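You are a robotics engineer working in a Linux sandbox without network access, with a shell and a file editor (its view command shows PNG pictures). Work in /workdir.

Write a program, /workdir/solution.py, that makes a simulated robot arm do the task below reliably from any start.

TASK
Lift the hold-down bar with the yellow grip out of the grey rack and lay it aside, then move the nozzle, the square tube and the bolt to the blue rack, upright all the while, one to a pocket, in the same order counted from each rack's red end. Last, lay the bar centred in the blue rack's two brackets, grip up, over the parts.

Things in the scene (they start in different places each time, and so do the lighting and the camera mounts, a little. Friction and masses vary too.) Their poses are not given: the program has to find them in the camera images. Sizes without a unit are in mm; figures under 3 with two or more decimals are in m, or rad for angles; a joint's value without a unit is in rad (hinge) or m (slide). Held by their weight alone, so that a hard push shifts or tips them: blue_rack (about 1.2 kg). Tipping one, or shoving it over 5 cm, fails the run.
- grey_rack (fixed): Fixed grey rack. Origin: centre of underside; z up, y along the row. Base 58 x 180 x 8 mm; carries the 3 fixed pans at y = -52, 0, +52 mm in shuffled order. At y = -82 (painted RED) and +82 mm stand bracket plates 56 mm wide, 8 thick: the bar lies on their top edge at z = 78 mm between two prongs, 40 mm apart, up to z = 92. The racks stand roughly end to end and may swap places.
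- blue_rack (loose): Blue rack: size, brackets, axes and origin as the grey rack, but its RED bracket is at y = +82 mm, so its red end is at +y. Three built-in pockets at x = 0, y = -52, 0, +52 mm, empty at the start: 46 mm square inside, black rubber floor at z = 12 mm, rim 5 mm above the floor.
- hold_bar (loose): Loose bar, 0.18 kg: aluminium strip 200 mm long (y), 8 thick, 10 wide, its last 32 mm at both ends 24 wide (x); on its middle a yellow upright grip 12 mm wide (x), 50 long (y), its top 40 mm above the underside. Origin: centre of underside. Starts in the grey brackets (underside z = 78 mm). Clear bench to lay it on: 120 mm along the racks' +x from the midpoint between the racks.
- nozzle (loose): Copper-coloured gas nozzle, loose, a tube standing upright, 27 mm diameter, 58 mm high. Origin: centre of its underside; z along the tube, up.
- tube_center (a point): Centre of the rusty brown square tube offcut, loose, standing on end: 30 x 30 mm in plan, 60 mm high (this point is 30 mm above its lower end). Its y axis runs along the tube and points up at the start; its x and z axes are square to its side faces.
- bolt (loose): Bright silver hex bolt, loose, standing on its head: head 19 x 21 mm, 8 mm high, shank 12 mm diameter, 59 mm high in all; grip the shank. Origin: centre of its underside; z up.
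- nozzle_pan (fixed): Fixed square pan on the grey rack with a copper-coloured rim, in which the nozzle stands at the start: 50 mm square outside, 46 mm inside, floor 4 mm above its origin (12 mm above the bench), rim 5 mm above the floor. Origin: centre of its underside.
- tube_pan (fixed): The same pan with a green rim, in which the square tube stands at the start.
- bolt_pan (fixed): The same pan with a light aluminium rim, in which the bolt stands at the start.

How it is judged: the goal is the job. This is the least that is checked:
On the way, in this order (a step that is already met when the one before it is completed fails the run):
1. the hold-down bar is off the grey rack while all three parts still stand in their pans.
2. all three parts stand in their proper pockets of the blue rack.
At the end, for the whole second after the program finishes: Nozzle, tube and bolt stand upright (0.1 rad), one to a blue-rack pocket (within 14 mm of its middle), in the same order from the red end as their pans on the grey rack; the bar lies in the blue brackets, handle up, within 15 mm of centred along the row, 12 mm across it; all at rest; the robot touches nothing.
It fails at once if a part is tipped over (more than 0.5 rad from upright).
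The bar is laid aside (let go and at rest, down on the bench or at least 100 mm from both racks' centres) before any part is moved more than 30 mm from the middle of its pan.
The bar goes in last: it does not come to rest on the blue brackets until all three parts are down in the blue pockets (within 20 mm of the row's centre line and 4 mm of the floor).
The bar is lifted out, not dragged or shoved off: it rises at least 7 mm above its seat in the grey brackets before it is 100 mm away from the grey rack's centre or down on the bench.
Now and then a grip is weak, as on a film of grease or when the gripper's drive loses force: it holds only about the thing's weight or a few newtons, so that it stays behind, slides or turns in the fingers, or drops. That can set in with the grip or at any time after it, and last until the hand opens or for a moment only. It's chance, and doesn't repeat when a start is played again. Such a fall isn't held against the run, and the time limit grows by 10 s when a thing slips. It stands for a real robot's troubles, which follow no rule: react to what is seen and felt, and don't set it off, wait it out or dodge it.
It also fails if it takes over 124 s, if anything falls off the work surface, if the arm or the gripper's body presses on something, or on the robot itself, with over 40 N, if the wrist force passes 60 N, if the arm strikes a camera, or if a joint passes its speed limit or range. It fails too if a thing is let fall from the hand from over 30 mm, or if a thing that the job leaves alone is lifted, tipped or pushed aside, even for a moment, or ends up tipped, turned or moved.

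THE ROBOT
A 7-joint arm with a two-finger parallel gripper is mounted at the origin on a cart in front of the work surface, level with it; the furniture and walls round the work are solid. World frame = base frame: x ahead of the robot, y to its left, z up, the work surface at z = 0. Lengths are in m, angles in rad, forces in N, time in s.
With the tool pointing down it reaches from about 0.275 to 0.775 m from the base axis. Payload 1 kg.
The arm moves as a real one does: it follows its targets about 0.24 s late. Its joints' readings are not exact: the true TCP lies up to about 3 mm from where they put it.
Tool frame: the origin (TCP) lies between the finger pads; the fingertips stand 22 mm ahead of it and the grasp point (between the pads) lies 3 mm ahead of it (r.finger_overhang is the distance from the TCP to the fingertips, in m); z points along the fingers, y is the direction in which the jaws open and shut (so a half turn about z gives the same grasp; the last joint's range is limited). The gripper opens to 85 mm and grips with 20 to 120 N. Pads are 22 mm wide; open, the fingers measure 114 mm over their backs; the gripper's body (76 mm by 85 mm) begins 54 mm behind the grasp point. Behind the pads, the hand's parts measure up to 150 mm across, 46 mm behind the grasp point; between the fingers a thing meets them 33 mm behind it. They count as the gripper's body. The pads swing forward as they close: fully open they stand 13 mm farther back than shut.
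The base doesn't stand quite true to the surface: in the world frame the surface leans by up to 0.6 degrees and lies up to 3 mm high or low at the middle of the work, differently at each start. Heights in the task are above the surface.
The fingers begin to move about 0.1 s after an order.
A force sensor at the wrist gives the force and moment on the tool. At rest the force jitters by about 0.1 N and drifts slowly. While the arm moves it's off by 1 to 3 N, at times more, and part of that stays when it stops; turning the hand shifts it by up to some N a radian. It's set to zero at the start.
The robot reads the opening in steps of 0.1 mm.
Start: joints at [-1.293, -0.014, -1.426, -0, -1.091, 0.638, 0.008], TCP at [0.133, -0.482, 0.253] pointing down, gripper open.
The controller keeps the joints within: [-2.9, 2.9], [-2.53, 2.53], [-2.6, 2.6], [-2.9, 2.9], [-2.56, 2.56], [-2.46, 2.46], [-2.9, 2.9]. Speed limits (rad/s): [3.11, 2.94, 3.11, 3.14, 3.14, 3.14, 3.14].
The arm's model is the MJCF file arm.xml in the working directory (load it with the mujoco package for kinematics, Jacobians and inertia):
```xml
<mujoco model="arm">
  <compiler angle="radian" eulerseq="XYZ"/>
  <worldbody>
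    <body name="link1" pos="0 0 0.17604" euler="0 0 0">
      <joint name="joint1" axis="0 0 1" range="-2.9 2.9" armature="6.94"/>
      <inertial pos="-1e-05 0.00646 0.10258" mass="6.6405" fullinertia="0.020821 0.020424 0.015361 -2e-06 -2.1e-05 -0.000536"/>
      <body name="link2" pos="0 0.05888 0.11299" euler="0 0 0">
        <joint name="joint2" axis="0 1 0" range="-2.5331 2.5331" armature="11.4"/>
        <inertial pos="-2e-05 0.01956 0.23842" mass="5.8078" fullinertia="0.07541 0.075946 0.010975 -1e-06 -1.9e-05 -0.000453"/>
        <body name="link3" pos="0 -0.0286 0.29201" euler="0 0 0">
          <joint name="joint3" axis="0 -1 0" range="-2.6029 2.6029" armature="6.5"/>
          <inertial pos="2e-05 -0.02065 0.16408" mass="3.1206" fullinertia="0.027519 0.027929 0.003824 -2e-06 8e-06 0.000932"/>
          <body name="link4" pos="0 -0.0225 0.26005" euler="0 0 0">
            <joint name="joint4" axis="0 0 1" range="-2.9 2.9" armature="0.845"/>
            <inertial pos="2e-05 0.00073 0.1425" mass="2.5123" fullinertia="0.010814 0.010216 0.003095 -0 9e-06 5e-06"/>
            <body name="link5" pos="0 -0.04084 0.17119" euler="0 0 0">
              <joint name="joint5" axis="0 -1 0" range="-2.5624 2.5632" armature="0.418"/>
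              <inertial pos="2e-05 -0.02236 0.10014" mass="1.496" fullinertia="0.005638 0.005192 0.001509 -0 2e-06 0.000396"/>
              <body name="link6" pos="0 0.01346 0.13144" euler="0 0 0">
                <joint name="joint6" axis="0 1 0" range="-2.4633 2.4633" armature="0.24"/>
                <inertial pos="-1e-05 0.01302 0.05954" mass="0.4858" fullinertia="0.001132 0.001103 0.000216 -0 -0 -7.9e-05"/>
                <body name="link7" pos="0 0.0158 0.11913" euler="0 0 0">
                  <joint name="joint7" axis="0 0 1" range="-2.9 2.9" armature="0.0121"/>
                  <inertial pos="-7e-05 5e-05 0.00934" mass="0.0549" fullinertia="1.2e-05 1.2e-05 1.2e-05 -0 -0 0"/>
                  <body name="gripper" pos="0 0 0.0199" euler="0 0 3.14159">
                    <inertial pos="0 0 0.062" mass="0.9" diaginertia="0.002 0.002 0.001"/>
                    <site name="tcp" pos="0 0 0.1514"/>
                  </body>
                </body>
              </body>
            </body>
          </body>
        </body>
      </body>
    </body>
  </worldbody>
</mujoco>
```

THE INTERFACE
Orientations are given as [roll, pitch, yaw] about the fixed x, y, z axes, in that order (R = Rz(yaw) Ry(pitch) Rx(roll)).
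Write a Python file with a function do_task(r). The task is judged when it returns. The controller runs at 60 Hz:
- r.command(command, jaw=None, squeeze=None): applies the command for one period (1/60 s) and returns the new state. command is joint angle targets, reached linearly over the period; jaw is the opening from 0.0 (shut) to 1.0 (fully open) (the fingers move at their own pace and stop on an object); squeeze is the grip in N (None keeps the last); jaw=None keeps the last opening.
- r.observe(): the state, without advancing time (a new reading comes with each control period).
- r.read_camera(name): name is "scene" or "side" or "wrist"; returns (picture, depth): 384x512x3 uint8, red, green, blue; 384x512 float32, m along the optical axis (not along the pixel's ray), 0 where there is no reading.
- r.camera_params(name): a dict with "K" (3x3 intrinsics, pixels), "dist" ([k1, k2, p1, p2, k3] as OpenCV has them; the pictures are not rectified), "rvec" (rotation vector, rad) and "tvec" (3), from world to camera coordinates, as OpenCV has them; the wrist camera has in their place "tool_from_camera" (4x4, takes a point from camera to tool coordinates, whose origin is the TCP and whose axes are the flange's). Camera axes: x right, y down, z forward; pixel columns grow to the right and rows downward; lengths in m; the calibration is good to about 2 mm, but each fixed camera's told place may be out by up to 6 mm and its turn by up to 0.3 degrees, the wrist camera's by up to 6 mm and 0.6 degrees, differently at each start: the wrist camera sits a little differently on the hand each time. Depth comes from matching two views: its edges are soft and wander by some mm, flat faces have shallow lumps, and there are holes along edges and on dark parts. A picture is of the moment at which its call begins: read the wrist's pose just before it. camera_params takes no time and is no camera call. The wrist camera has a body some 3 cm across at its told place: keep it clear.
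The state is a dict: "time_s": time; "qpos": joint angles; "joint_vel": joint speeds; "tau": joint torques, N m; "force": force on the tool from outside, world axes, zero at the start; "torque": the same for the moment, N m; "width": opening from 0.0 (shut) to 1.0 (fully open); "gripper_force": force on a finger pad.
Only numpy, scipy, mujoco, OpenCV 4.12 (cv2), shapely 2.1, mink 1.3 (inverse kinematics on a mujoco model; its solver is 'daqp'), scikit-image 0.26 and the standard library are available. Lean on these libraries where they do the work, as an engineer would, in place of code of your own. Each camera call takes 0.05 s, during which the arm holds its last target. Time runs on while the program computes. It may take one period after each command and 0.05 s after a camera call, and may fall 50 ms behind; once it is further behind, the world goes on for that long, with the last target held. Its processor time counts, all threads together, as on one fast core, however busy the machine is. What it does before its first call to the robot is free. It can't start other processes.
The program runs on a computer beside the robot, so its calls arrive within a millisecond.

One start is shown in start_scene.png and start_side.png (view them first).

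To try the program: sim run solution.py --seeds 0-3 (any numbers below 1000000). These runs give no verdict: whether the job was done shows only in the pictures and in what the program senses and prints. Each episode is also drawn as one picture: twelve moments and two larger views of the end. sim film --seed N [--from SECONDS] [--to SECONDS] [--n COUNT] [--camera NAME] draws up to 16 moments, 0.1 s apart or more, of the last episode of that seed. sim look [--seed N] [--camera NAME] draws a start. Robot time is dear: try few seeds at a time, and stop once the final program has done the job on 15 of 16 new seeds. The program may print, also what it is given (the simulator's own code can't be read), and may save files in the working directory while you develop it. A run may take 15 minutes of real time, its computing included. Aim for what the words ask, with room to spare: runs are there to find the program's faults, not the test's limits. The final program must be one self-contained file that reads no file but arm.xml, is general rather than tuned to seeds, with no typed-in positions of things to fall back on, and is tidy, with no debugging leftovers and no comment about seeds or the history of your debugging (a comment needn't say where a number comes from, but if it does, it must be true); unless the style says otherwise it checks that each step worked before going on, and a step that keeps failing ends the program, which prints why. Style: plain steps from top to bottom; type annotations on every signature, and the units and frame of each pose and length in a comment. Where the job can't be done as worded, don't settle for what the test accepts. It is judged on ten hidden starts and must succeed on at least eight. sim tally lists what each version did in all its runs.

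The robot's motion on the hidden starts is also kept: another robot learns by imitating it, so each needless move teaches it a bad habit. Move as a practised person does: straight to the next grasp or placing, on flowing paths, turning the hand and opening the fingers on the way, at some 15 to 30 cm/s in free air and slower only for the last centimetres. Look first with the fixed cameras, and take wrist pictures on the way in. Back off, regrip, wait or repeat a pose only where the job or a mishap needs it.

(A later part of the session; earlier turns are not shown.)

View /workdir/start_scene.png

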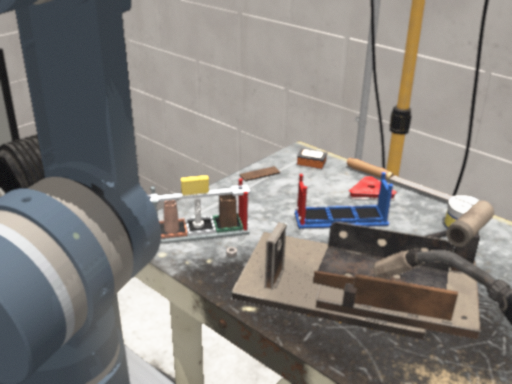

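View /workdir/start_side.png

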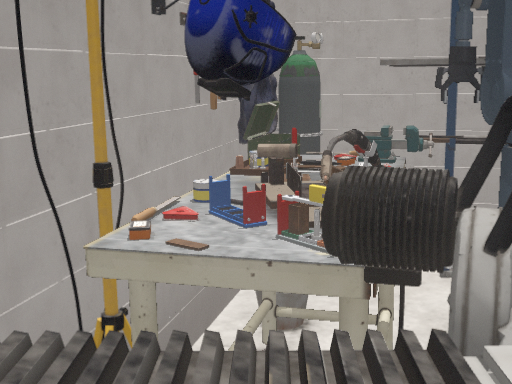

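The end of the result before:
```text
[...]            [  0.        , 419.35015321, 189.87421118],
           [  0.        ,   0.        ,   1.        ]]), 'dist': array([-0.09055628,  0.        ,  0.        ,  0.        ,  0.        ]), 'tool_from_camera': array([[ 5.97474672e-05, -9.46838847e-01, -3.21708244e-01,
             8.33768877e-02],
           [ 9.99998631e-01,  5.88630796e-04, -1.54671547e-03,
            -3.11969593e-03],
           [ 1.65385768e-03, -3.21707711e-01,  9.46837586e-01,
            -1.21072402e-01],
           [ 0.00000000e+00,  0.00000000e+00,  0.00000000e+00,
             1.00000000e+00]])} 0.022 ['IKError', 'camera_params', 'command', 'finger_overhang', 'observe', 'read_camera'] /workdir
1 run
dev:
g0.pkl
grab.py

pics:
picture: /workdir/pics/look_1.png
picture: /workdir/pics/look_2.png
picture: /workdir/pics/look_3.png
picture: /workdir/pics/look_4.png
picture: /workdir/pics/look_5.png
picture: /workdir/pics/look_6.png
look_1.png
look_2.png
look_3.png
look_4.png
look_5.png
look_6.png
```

```bash
cd /workdir; python -c "
import cv2,numpy as np,pickle
ims=[cv2.imread(f'pics/look_{i}.png') for i in range(1,7)]
print(ims[0].shape)
cv2.imwrite('dev/a.png',np.vstack([np.hstack(ims[i:i+2]) for i in (0,2,4)]))
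d=pickle.load(open('dev/g0.pkl','rb'))
rows=[]
for n in ['scene','side','wrist']:
    im,dp=d[n]
    c=cv2.applyColorMap(np.clip(dp/2*255,0,255).astype('uint8'),cv2.COLORMAP_TURBO);c[dp==0]=0
    rows.append(np.hstack([im[...,::-1],c]))
    if n!='wrist':
        p=d[n+'_p'];R=cv2.Rodrigues(p['rvec'])[0];print(n,-R.T@p['tvec'],R[2])
cv2.imwrite('dev/b.png',np.vstack(rows))
"
```

View /workdir/dev/a.png

View /workdir/dev/b.png

```text
(384, 512, 3)
scene [-0.19215889 -0.4412787   0.60202361] [ 0.6697121   0.55648128 -0.49174616]
side [0.21171543 1.42955638 0.32834743] [ 0.23870672 -0.95258131 -0.18870068]
```

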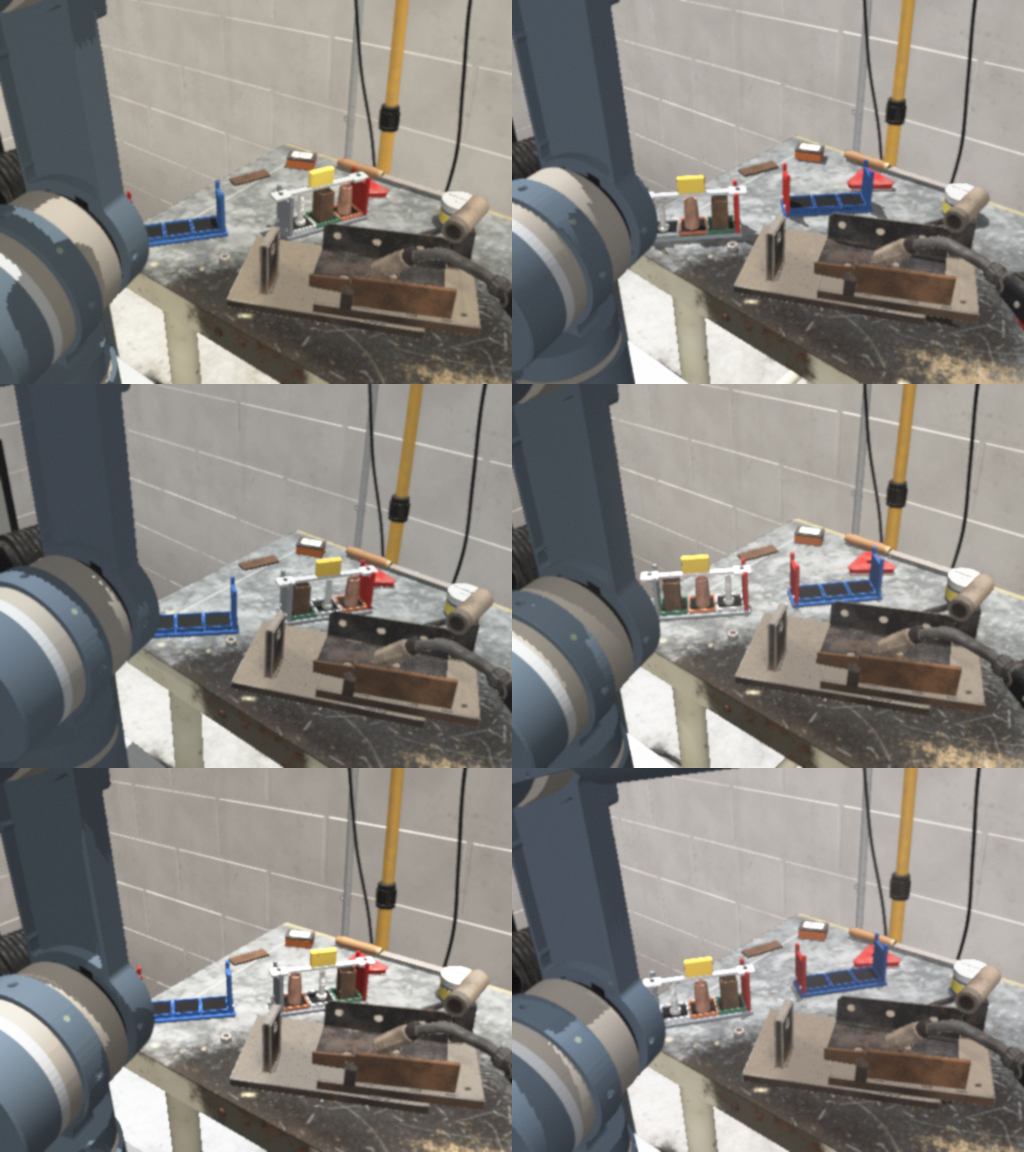

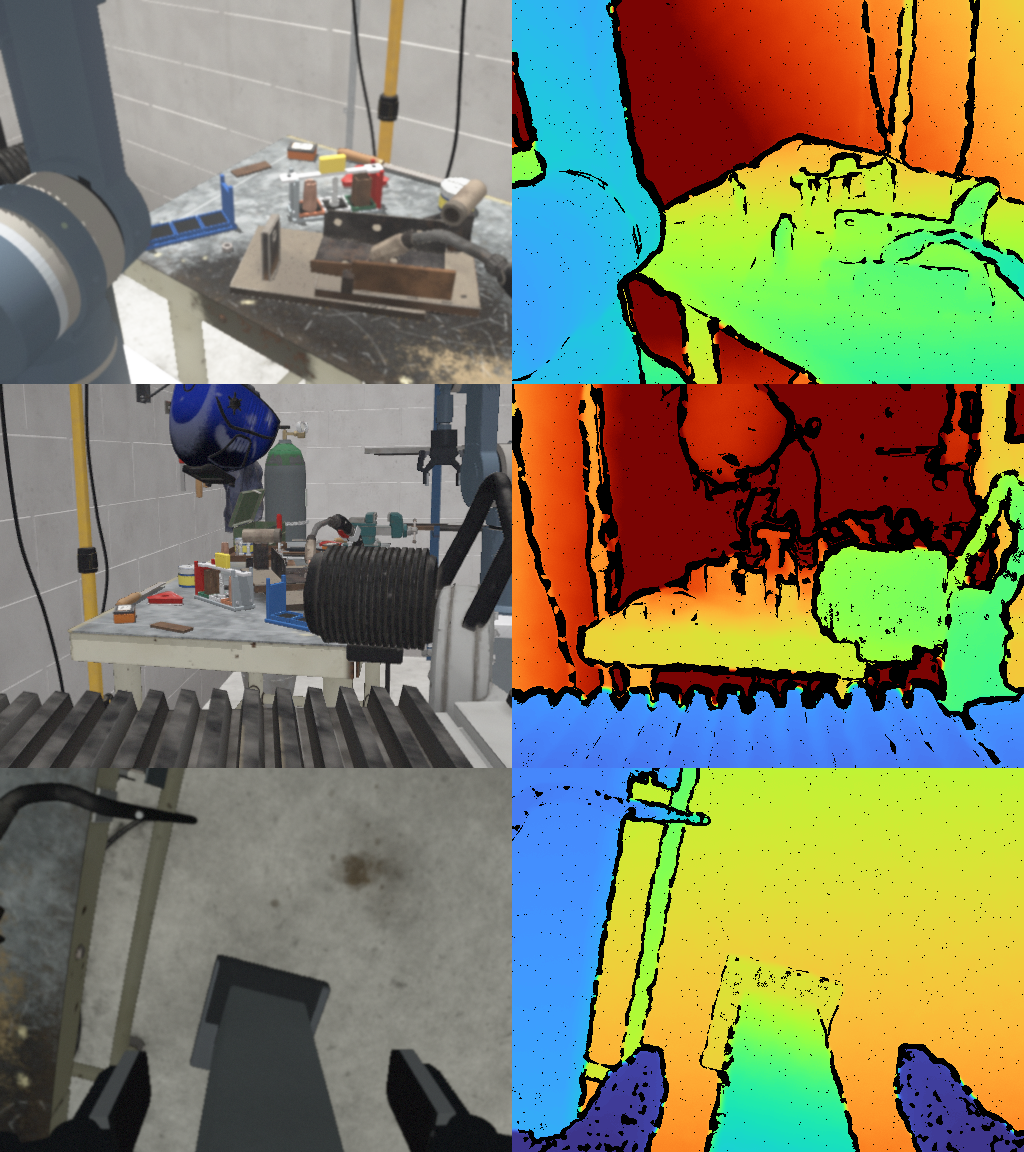

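```bash
cd /workdir; cat > dev/u.py <<'E'
import cv2,numpy as np,pickle
def cloud(dp,p,T=None):
    v,u=np.mgrid[:384,:512]
    xy=cv2.undistortPoints(np.stack([u,v],-1).reshape(-1,1,2).astype(float),p['K'],p['dist']).reshape(384,512,2)
    P=np.dstack([xy*dp[...,None],dp])
    if T is None:
        R=cv2.Rodrigues(p['rvec'])[0]; return (P-p['tvec'])@R
    return P@T[:3,:3].T+T[:3,3]
def top(Ps,Cs,x0=-.3,x1=1.,y0=-.8,y1=.8,res=.002,zmax=.5):
    H,W=int((x1-x0)/res),int((y1-y0)/res)
    im=np.zeros((H,W,3),'uint8');hz=np.zeros((H,W,3),'uint8')
    m=(Ps[:,2]>-.05)&(Ps[:,2]<.9);Ps=Ps[m];Cs=Cs[m];o=np.argsort(Ps[:,2]);Ps=Ps[o];Cs=Cs[o]
    i=((x1-Ps[:,0])/res).astype(int);j=((y1-Ps[:,1])/res).astype(int);m=(i>=0)&(i<H)&(j>=0)&(j<W)
    im[i[m],j[m]]=Cs[m][:,::-1]
    hz[i[m],j[m]]=cv2.applyColorMap(np.clip((Ps[m,2]+.01)/zmax*255,0,255).astype('uint8'),cv2.COLORMAP_TURBO)[:,0]
    for a in (im,hz):
        for x in np.arange(np.ceil(x0*10)/10,x1,.1): cv2.putText(a,f'{x:.1f}',(0,int((x1-x)/res)),0,.4,(255,255,255)); a[min(H-1,int((x1-x)/res)),::4]=255
        for y in np.arange(np.ceil(y0*10)/10,y1,.1): cv2.putText(a,f'{y:.1f}',(int((y1-y)/res),10),0,.4,(255,255,255)); a[::4,min(W-1,int((y1-y)/res))]=255
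    return im,hz
E
python -c "
import sys;sys.path.insert(0,'dev')
from u import *
d=pickle.load(open('dev/g0.pkl','rb'))
P=[];C=[]
for n in ['scene','side']:
    im,dp=d[n];p=cloud(dp,d[n+'_p']);P.append(p[dp>0]);C.append(im[dp>0])
cv2.imwrite('dev/a.png',np.vstack(top(np.vstack(P),np.vstack(C),y0=-.9,y1=1.)))
import mujoco
m=mujoco.MjModel.from_xml_path('arm.xml');D=mujoco.MjData(m);D.qpos[:]=d['s']['qpos'];mujoco.mj_kinematics(m,D);print(D.xpos,D.site_xmat.reshape(3,3))
"
```

View /workdir/dev/a.png

```text
[[ 0.          0.          0.        ]
 [ 0.          0.          0.17604   ]
 [ 0.05662935  0.01612361  0.28903   ]
 [ 0.02802233  0.0121561   0.58101236]
 [ 0.07670915 -0.24100707  0.62188113]
 [ 0.08372621 -0.41479143  0.64878241]
 [ 0.11809028 -0.48630555  0.54312974]
 [ 0.13325264 -0.48183399  0.4240008 ]
 [ 0.13324702 -0.48180981  0.40410081]] [[ 2.66504960e-01 -9.63833506e-01 -2.82517179e-04]
 [-9.63832741e-01 -2.66505104e-01  1.21516741e-03]
 [-1.24651134e-03 -5.15488352e-05 -9.99999222e-01]]
```

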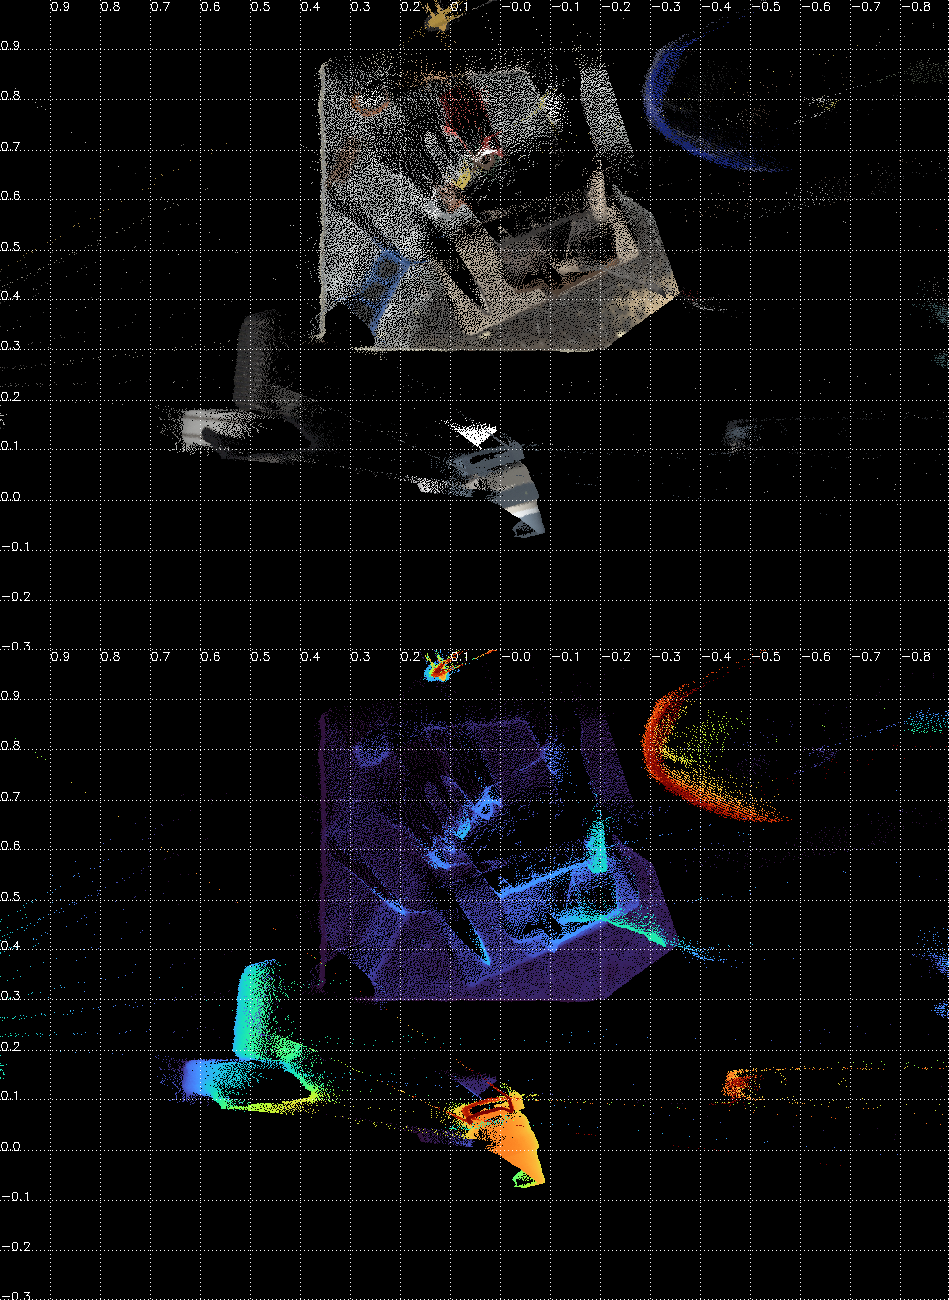

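```bash
cd /workdir; cat > dev/look.py <<'E'
import numpy as np, pickle, time, os, mujoco, mink, cv2
from scipy.spatial.transform import Rotation as Rot
model=mujoco.MjModel.from_xml_path('arm.xml')
def do_task(r):
    cfg=mink.Configuration(model); s=r.observe(); cfg.update(s['qpos'])
    task=mink.FrameTask('tcp','site',1.,.3); post=mink.PostureTask(model,1e-3); post.set_target(s['qpos'])
    D=mujoco.MjData(model)
    def fk(q):
        D.qpos[:]=q; mujoco.mj_kinematics(model,D); T=np.eye(4); T[:3,:3]=D.site_xmat.reshape(3,3); T[:3,3]=D.site_xpos; return T
    d={'shots':[],'log':[]}
    for n in ['scene','side']:
        d[n]=r.read_camera(n); d[n+'_p']=r.camera_params(n)
    d['wrist_p']=r.camera_params('wrist')
    def shot():
        s=r.observe(); d['shots'].append((fk(s['qpos']),s,*r.read_camera('wrist')))
    shot()
    T=fk(s['qpos']); cur=np.array([*T[:3,3],np.arctan2(T[1,0],T[0,0])])
    def go(p,dur,shots=(),jaw=None):
        nonlocal cur
        p=np.array(p);n=int(dur*60)
        for i in range(1,n+31):
            u=min(1,i/n);x=cur+(p-cur)*(10*u**3-15*u**4+6*u**5)
            task.set_target(mink.SE3.from_rotation_and_translation(mink.SO3.from_rpy_radians(np.pi,0,x[3]),x[:3]))
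            post.set_target(cfg.q)
            for k in range(2): cfg.integrate_inplace(mink.solve_ik(cfg,[task,post],1/60,'daqp',1e-6),1/60)
            s=r.command(cfg.q,jaw=jaw); d['log'].append((x,fk(s['qpos'])[:3,3],s,cfg.q))
            if i in [int(f*n) for f in shots]: shot()
        cur=p; shot(); print(cfg.q.round(2))
    go([.5,.13,.29,-.7],3.5,(.6,.7,.8))
    go([.63,.07,.2,-.7],1.2,(.6,))
    go([.63,.07,.16,-.7],.8,jaw=.6)
    go([.6,.25,.16,-.7],1.2,jaw=0.)
    go([.43,.24,.2,-.7],1.5,jaw=1.)
    go([.43,.24,.16,-.7],.8)
    i=0
    while os.path.exists(f'dev/l{i}.pkl'): i+=1
    pickle.dump(d,open(f'dev/l{i}.pkl','wb'))
E
sim run dev/look.py --seeds 0; sim run dev/look.py --seeds 2; python -c "
import sys;sys.path.insert(0,'dev')
from u import *
for k in (0,1):
  d=pickle.load(open(f'dev/l{k}.pkl','rb'))
  ims=[s[2][...,::-1] for s in d['shots']];ims+=[ims[0]*0]*(12-len(ims))
  cv2.imwrite(f'dev/{\"ab\"[k]}.png',np.vstack([np.hstack(ims[i:i+3]) for i in (0,3,6,9)]))
"
```

View /workdir/dev/a.png

View /workdir/dev/b.png

```text
seed 0: ran (13.95 s)
  peaks (forces smoothed over 0.04 s; joint_speed as a share of its limit): {'wrist_N': 0.8, 'joint_speed': 0.33}
  printed:
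    [ 0.26  0.04 -1.3   0.   -1.08  0.72  0.96]
    [ 0.12  0.4  -1.1  -0.   -0.89  0.75  0.82]
    [ 0.12  0.42 -1.16  0.   -0.87  0.69  0.82]
    [ 0.4   0.47 -1.1   0.   -0.85  0.72  1.1 ]
    [ 0.52 -0.02 -1.54  0.   -1.08  0.55  1.22]
    [ 0.52 -0.   -1.61  0.   -1.05  0.49  1.22]
seed 0 drawn, picture: /workdir/pics/film_2_0.png
1 run
seed 2: ran (13.95 s)
  peaks (forces smoothed over 0.04 s; joint_speed as a share of its limit): {'wrist_N': 0.81, 'joint_speed': 0.33}
  printed:
    [ 0.26  0.04 -1.3   0.   -1.08  0.72  0.96]
    [ 0.12  0.4  -1.1  -0.   -0.89  0.75  0.82]
    [ 0.12  0.42 -1.16  0.   -0.87  0.69  0.82]
    [ 0.4   0.47 -1.1   0.   -0.85  0.72  1.1 ]
    [ 0.52 -0.02 -1.54  0.   -1.08  0.55  1.22]
    [ 0.52 -0.   -1.61  0.   -1.05  0.49  1.22]
seed 2 drawn, picture: /workdir/pics/film_3_2.png
1 run
```

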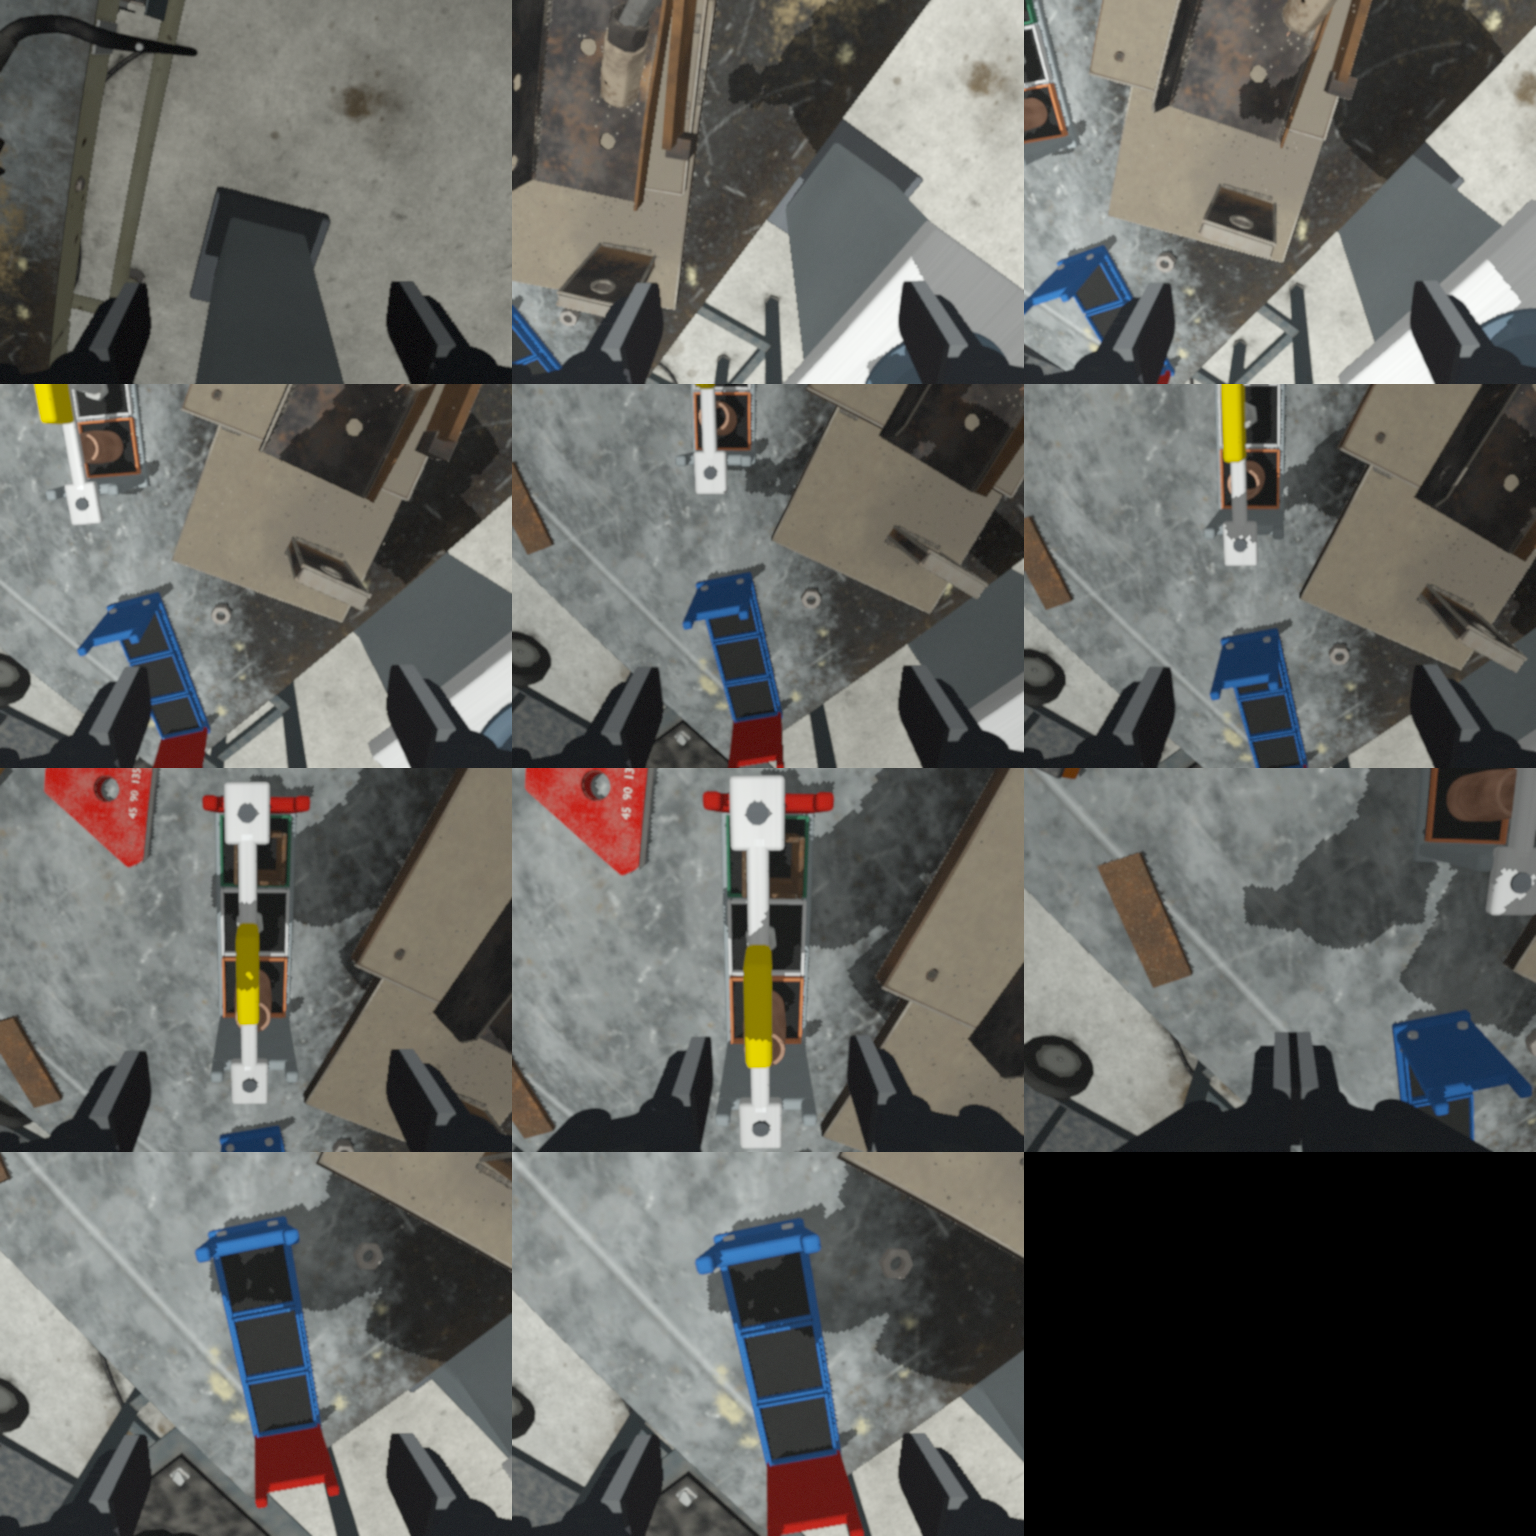

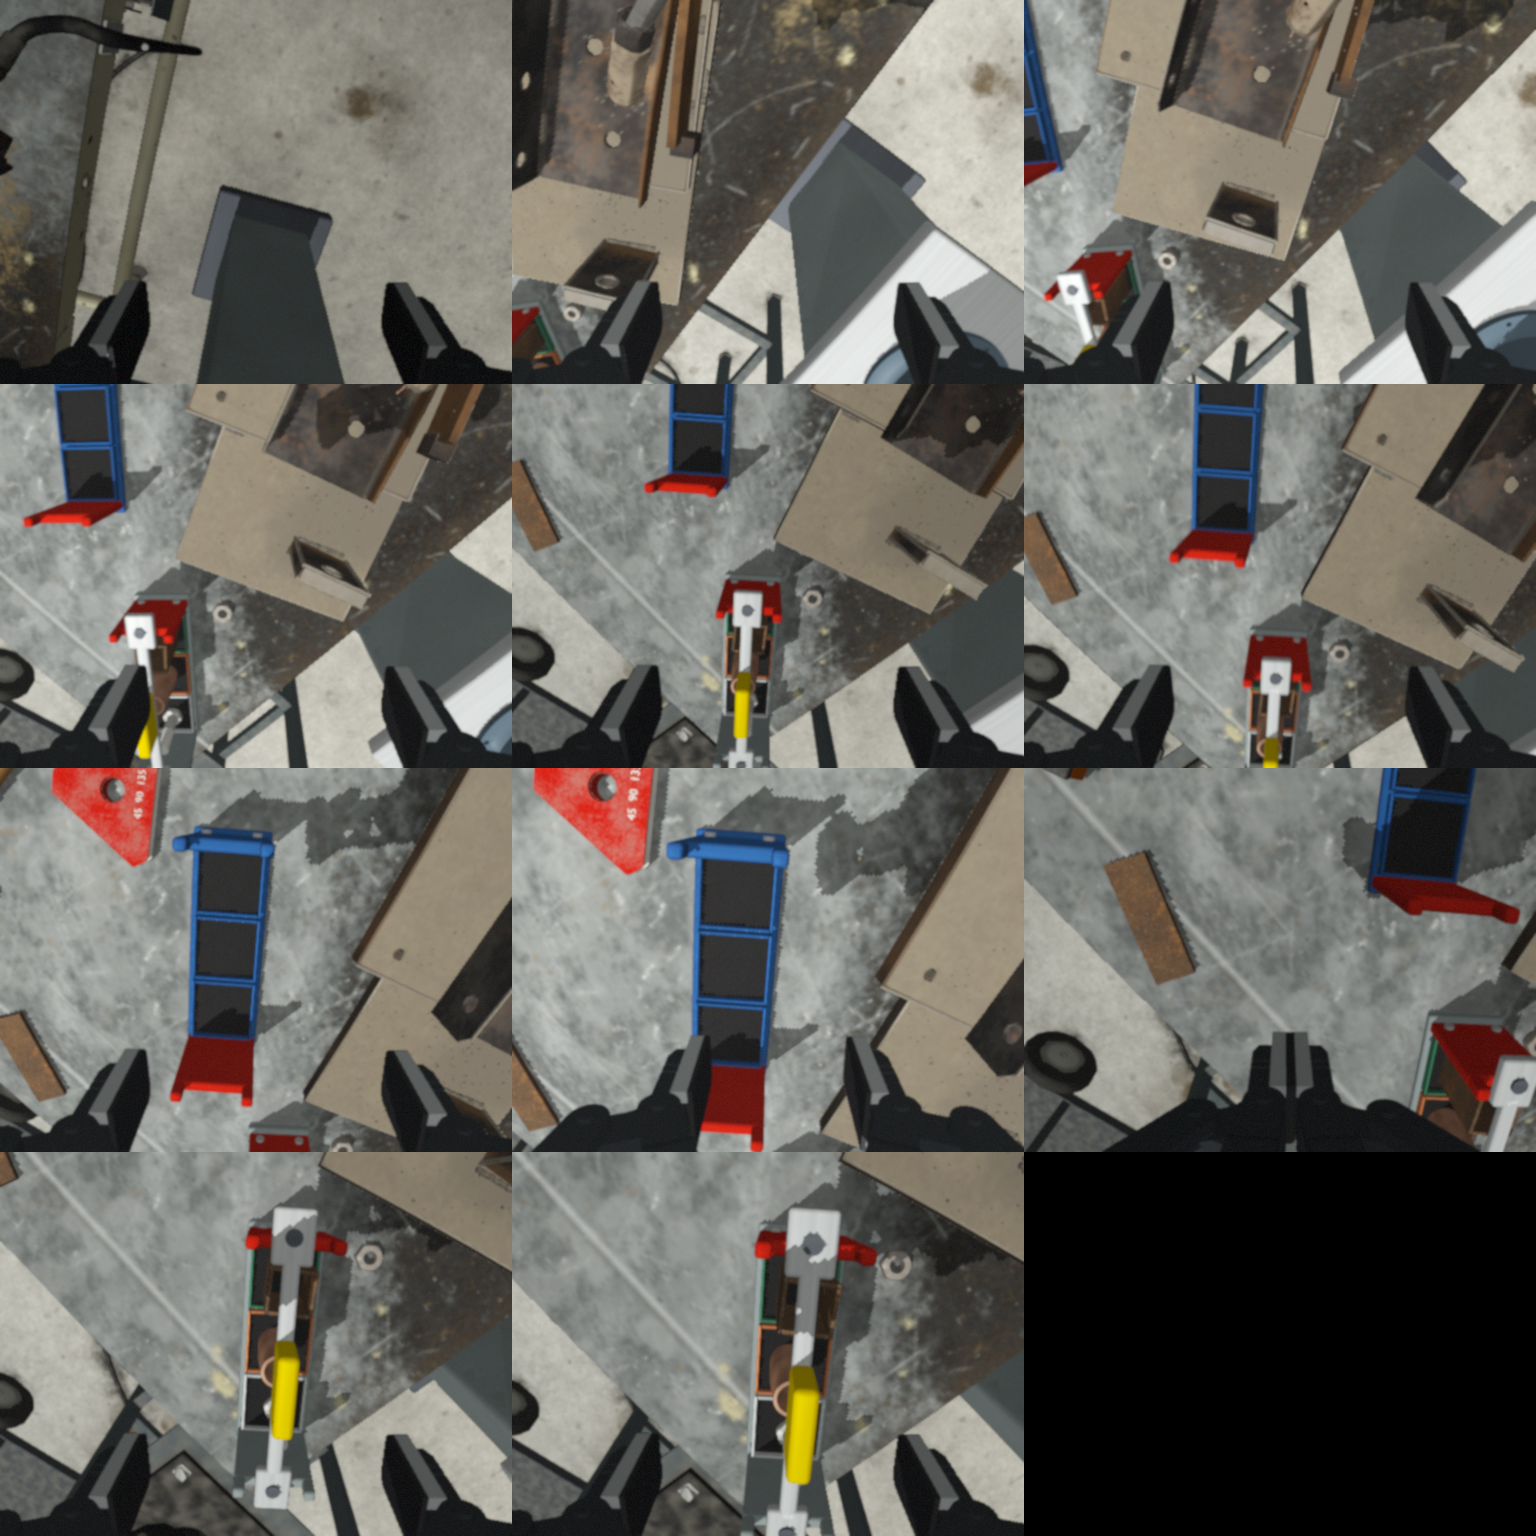

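```bash
cd /workdir; cat > dev/t1.py <<'E'
import sys;sys.path.insert(0,'dev')
from u import *
np.set_printoptions(precision=4,suppress=True)
rows=[]
for k,idx in ((0,(6,7,10)),(1,(6,9,10))):
  d=pickle.load(open(f'dev/l{k}.pkl','rb'));p=d['wrist_p'];print(p)
  row=[]
  for i in idx:
    T,s,im,dp=d['shots'][i];P=cloud(dp,p,T@p['tool_from_camera'])
    c=cv2.applyColorMap(np.clip((P[...,2]+.01)/.14*255,0,255).astype('uint8'),cv2.COLORMAP_TURBO);c[dp==0]=0;row.append(c)
  rows.append(np.hstack(row))
  for i,(T,s,im,dp) in enumerate(d['shots']):
    P=cloud(dp,p,T@p['tool_from_camera']);m=(dp>0)&(abs(P[...,2])<.012);Q=P[m]
    if len(Q)>1000:
      for _ in range(5):
        A=np.c_[Q[:,:2]-[.53,.16],np.ones(len(Q))];c=np.linalg.lstsq(A,Q[:,2],rcond=None)[0];e=Q[:,2]-A@c;Q=Q[abs(e)<2*e.std()]
      print(i,c,e.std(),s['width'],s['force'])
    Q=cloud(dp,p,p['tool_from_camera'])
    if i in(0,3,6):
      for sg in(-1,1):
        m=(dp>0)&(dp<.17)&(Q[...,1]*sg>0)&(Q[...,2]>-.02)&(Q[...,2]<.005);print('  finger',m.sum(),np.percentile(Q[m]*1e3,[5,50,95],axis=0).T.round(1).tolist())
  L=d['log'];X=np.array([l[0][:3] for l in L]);Y=np.array([l[1] for l in L]);t=np.array([l[2]['time_s'] for l in L])
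  for lag in range(8,20,2): print(lag,abs(X[:-lag]-Y[lag:]).max(0))
  print((Y-X)[[239,338,417,519,639,-1]]*1e3, np.unique(np.diff(t).round(3),return_counts=True))
  print([round(l[2]['width'],2) for l in L[340:520:3]])
z=np.hstack([cv2.resize(pickle.load(open(f'dev/l{k}.pkl','rb'))['shots'][0][2][260:,:,::-1],(768,186)) for k in(0,1)])
cv2.imwrite('dev/a.png',np.vstack(rows+[z]))
E
python dev/t1.py
```

View /workdir/dev/a.png

```text
{'K': array([[419.3502,   0.    , 258.505 ],
       [  0.    , 419.3502, 189.8742],
       [  0.    ,   0.    ,   1.    ]]), 'dist': array([-0.0906,  0.    ,  0.    ,  0.    ,  0.    ]), 'tool_from_camera': array([[ 0.0001, -0.9468, -0.3217,  0.0834],
       [ 1.    ,  0.0006, -0.0015, -0.0031],
       [ 0.0017, -0.3217,  0.9468, -0.1211],
       [ 0.    ,  0.    ,  0.    ,  1.    ]])}
0 [0.0083 0.0096 0.0102] 0.0006910537604931635 0.9998477751756438 [-0.0136 -0.1344  0.0495]
  finger 2172 [[-12.1, 4.1, 8.6], [-55.4, -43.2, -42.1], [-19.0, -9.6, 1.5]]
  finger 2494 [[-11.6, 4.1, 9.0], [42.6, 43.7, 55.4], [-19.0, -11.1, 1.4]]
1 [0.0062 0.0129 0.0078] 0.0007098102839249838 0.9998477751756438 [-0.6585  0.2142  0.4179]
2 [0.0062 0.0139 0.0067] 0.0007189486376622003 0.9998477751756438 [-0.307  -0.0677 -0.0727]
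3 [0.0056 0.0145 0.0056] 0.0007095668937289469 0.9998477751756438 [-0.7223 -0.5769  0.4813]
  finger 2296 [[-12.3, 4.2, 8.8], [-55.6, -43.2, -41.9], [-19.1, -10.6, 0.9]]
  finger 2432 [[-10.7, 4.2, 8.9], [42.9, 43.8, 55.8], [-19.2, -10.8, 1.5]]
4 [0.0053 0.0146 0.0045] 0.0007106898994249663 0.9998477751756438 [-0.8442 -0.0314  0.0372]
5 [0.0054 0.0145 0.0045] 0.0006688374851465868 0.9998477751756438 [-1.0096 -0.4298 -0.707 ]
6 [0.0052 0.0147 0.0043] 0.0006160198368987454 0.9998477751756438 [-0.8172  0.3443  0.0991]
  finger 2224 [[-13.5, 4.2, 8.8], [-57.0, -43.3, -42.0], [-19.2, -10.9, 1.0]]
  finger 2438 [[-10.8, 4.6, 9.1], [42.8, 43.8, 55.9], [-19.0, -10.2, 1.7]]
7 [0.0051 0.0148 0.0043] 0.0005825095452649 0.5994262295081967 [-0.6101 -0.0763  0.1824]
8 [0.0051 0.0149 0.0028] 0.0005813344494964623 0.0 [-0.8199 -0.2807 -0.1092]
9 [0.0054 0.015  0.004 ] 0.0006135030895440443 0.9998477751756438 [-0.7036 -0.1084 -0.2226]
10 [0.0053 0.0152 0.004 ] 0.0005794229292052018 0.9998477751756438 [-0.4832  0.0266  0.209 ]
8 [0.0194 0.0316 0.0116]
10 [0.0127 0.0207 0.0074]
12 [0.0066 0.0098 0.0044]
14 [0.0131 0.0171 0.0084]
16 [0.0194 0.028  0.0128]
18 [0.0254 0.0388 0.0171]
[[-0.0975 -0.1617  0.0497]
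 [-0.2793  0.4035  0.8267]
 [ 0.1636  0.0286  0.4949]
 [ 0.1753 -0.8946 -0.1153]
 [ 0.3367 -0.0316 -0.3094]
 [ 0.088   0.0875  0.3861]] (array([0.017, 0.067]), array([710,   9]))
[1.0, 1.0, 1.0, 0.96, 0.88, 0.8, 0.72, 0.63, 0.6, 0.6, 0.6, 0.6, 0.6, 0.6, 0.6, 0.6, 0.6, 0.6, 0.6, 0.6, 0.6, 0.6, 0.6, 0.6, 0.6, 0.6, 0.6, 0.6, 0.6, 0.56, 0.47, 0.39, 0.3, 0.21, 0.12, 0.03, 0.0, 0.0, 0.0, 0.0, 0.0, 0.0, 0.0, 0.0, 0.0, 0.0, 0.0, 0.0, 0.0, 0.0, 0.0, 0.0, 0.0, 0.0, 0.0, 0.0, 0.0, 0.0, 0.0, 0.0]
{'K': array([[419.3502,   0.    , 258.505 ],
       [  0.    , 419.3502, 189.8742],
       [  0.    ,   0.    ,   1.    ]]), 'dist': array([-0.0906,  0.    ,  0.    ,  0.    ,  0.    ]), 'tool_from_camera': array([[ 0.0001, -0.9468, -0.3217,  0.0834],
       [ 1.    ,  0.0006, -0.0015, -0.0031],
       [ 0.0017, -0.3217,  0.9468, -0.1211],
       [ 0.    ,  0.    ,  0.    ,  1.    ]])}
0 [-0.0006  0.0052 -0.0058] 0.0007082895682622427 0.9998477751756438 [ 0.0698 -0.0636 -0.1879]
  finger 2432 [[-13.5, 2.6, 7.1], [-57.9, -44.7, -43.5], [-19.0, -9.4, 2.6]]
  finger 2464 [[-12.6, 2.3, 6.8], [41.6, 42.6, 54.6], [-18.9, -9.5, 2.8]]
1 [-0.0017  0.005  -0.0047] 0.0007623379857421191 0.9998477751756438 [-1.1199 -0.3892 -0.014 ]
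2 [-0.0007  0.0045 -0.0043] 0.0007617295185012246 0.9998477751756438 [ 0.019   0.3046 -0.4736]
3 [ 0.0001  0.0043 -0.0041] 0.0007741336002006837 0.9998477751756438 [ 0.1296 -0.5511  0.3036]
  finger 2332 [[-13.8, 3.1, 7.0], [-56.6, -45.1, -43.4], [-18.9, -9.1, 2.6]]
  finger 2411 [[-12.8, 2.3, 6.8], [41.8, 42.8, 54.7], [-19.0, -9.2, 2.8]]
4 [ 0.0005  0.0037 -0.004 ] 0.0007488696173034377 0.9998477751756438 [ 0.1458 -0.2651  0.0402]
5 [-0.      0.0042 -0.0038] 0.0007234904600796146 0.9998477751756438 [-0.5233  0.1148 -0.2687]
6 [ 0.0002  0.0046 -0.0036] 0.0006864229794870792 0.9998477751756438 [-0.0211  0.3141  0.0532]
  finger 2401 [[-13.2, 3.1, 7.1], [-57.1, -44.7, -43.2], [-19.1, -9.7, 2.9]]
  finger 2554 [[-13.5, 2.3, 6.7], [41.8, 42.8, 55.6], [-18.9, -9.7, 3.0]]
7 [ 0.0002  0.0043 -0.0033] 0.0006333217039278601 0.5994262295081967 [-0.1143  0.1323  0.0641]
8 [ 0.0004  0.0042 -0.003 ] 0.0006171136052436854 0.0 [ 0.0174  0.1049 -0.1549]
9 [ 0.0004  0.004  -0.0031] 0.0006351677063489091 0.9998477751756438 [ 0.0268  0.3136 -0.2345]
10 [ 0.0004  0.0042 -0.0029] 0.0005978074065126605 0.9998477751756438 [-0.0709 -0.1374 -0.0849]
8 [0.0194 0.0316 0.0116]
10 [0.0127 0.0207 0.0074]
12 [0.0066 0.0098 0.0044]
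14 [0.0131 0.0171 0.0084]
16 [0.0194 0.0279 0.0128]
18 [0.0254 0.0388 0.0171]
[[-0.0947 -0.1614  0.0408]
 [-0.2632  0.4231  0.8314]
 [ 0.1765  0.0233  0.5015]
 [ 0.1622 -0.8893 -0.1079]
 [ 0.3229 -0.0041 -0.295 ]
 [ 0.0956  0.0912  0.396 ]] (array([0.017, 0.067]), array([710,   9]))
[1.0, 1.0, 1.0, 0.96, 0.88, 0.8, 0.72, 0.63, 0.6, 0.6, 0.6, 0.6, 0.6, 0.6, 0.6, 0.6, 0.6, 0.6, 0.6, 0.6, 0.6, 0.6, 0.6, 0.6, 0.6, 0.6, 0.6, 0.6, 0.6, 0.56, 0.47, 0.39, 0.3, 0.21, 0.12, 0.03, 0.0, 0.0, 0.0, 0.0, 0.0, 0.0, 0.0, 0.0, 0.0, 0.0, 0.0, 0.0, 0.0, 0.0, 0.0, 0.0, 0.0, 0.0, 0.0, 0.0, 0.0, 0.0, 0.0, 0.0]
```

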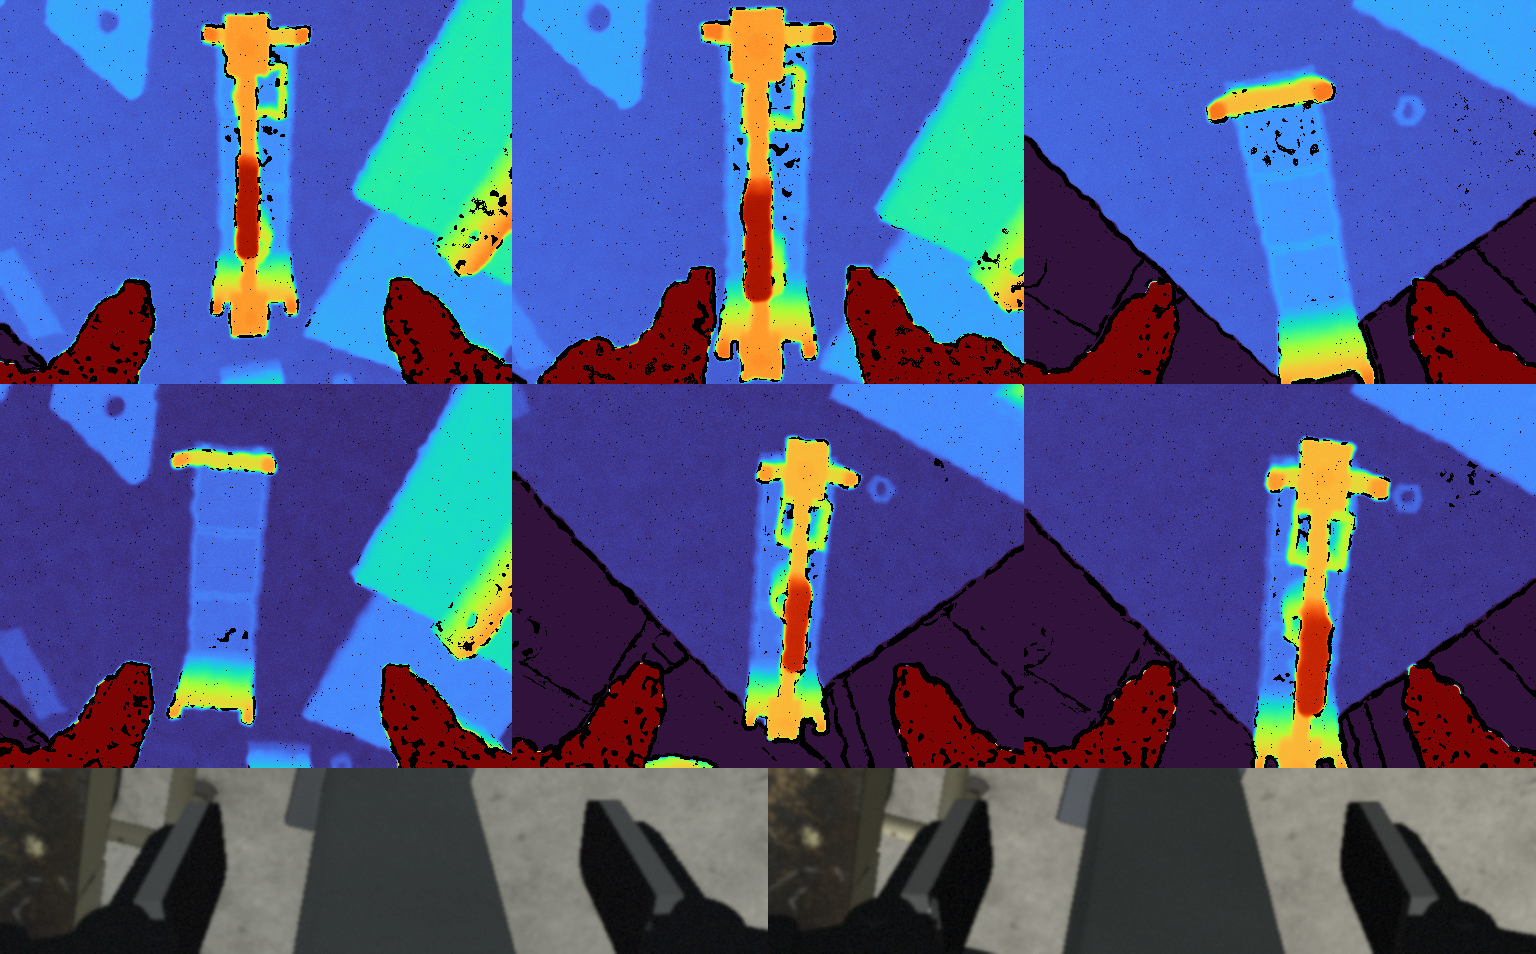

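```bash
cd /workdir; python -c "import matplotlib" ; cat > dev/t2.py <<'E'
import sys;sys.path.insert(0,'dev')
from u import *
rows=[]
for k in (0,1):
  d=pickle.load(open(f'dev/l{k}.pkl','rb'));p=d['wrist_p'];row=[]
  for i in (0,8):
    T,s,im,dp=d['shots'][i];Q=cloud(dp,p,p['tool_from_camera'])*1e3
    m=(dp>0)&(dp<.19);q=Q[m];c=np.clip(im[m][:,::-1]*2.5+30,0,255)
    for a,b in(((1,2),(1,0)),):
      cv=np.zeros((640,760,3),'uint8')
      for (ax,oy) in((a,260),(b,480)):
        u=(q[:,ax[0]]*5+380).astype(int);v=(q[:,ax[1]]*5*(1 if ax[1]==0 else 1)+oy).astype(int);ok=(u>=0)&(u<760)&(v>=0)&(v<640)&((ax[1]==2)|(q[:,2]>-22))
        cv[v[ok],u[ok]]=c[ok]
        for g in range(-40,30,10): cv[oy+g*5,::6]=(0,255,0) if g else (0,0,255)
      for g in range(-70,80,10): cv[::6,380+g*5]=(0,255,0)
      row.append(cv)
  rows.append(np.hstack(row))
cv2.imwrite('dev/a.png',np.vstack(rows))
E
python dev/t2.py
```

View /workdir/dev/a.png

```text
Traceback (most recent call last):
  File "<string>", line 1, in <module>
    import matplotlib
ModuleNotFoundError: No module named 'matplotlib'
```

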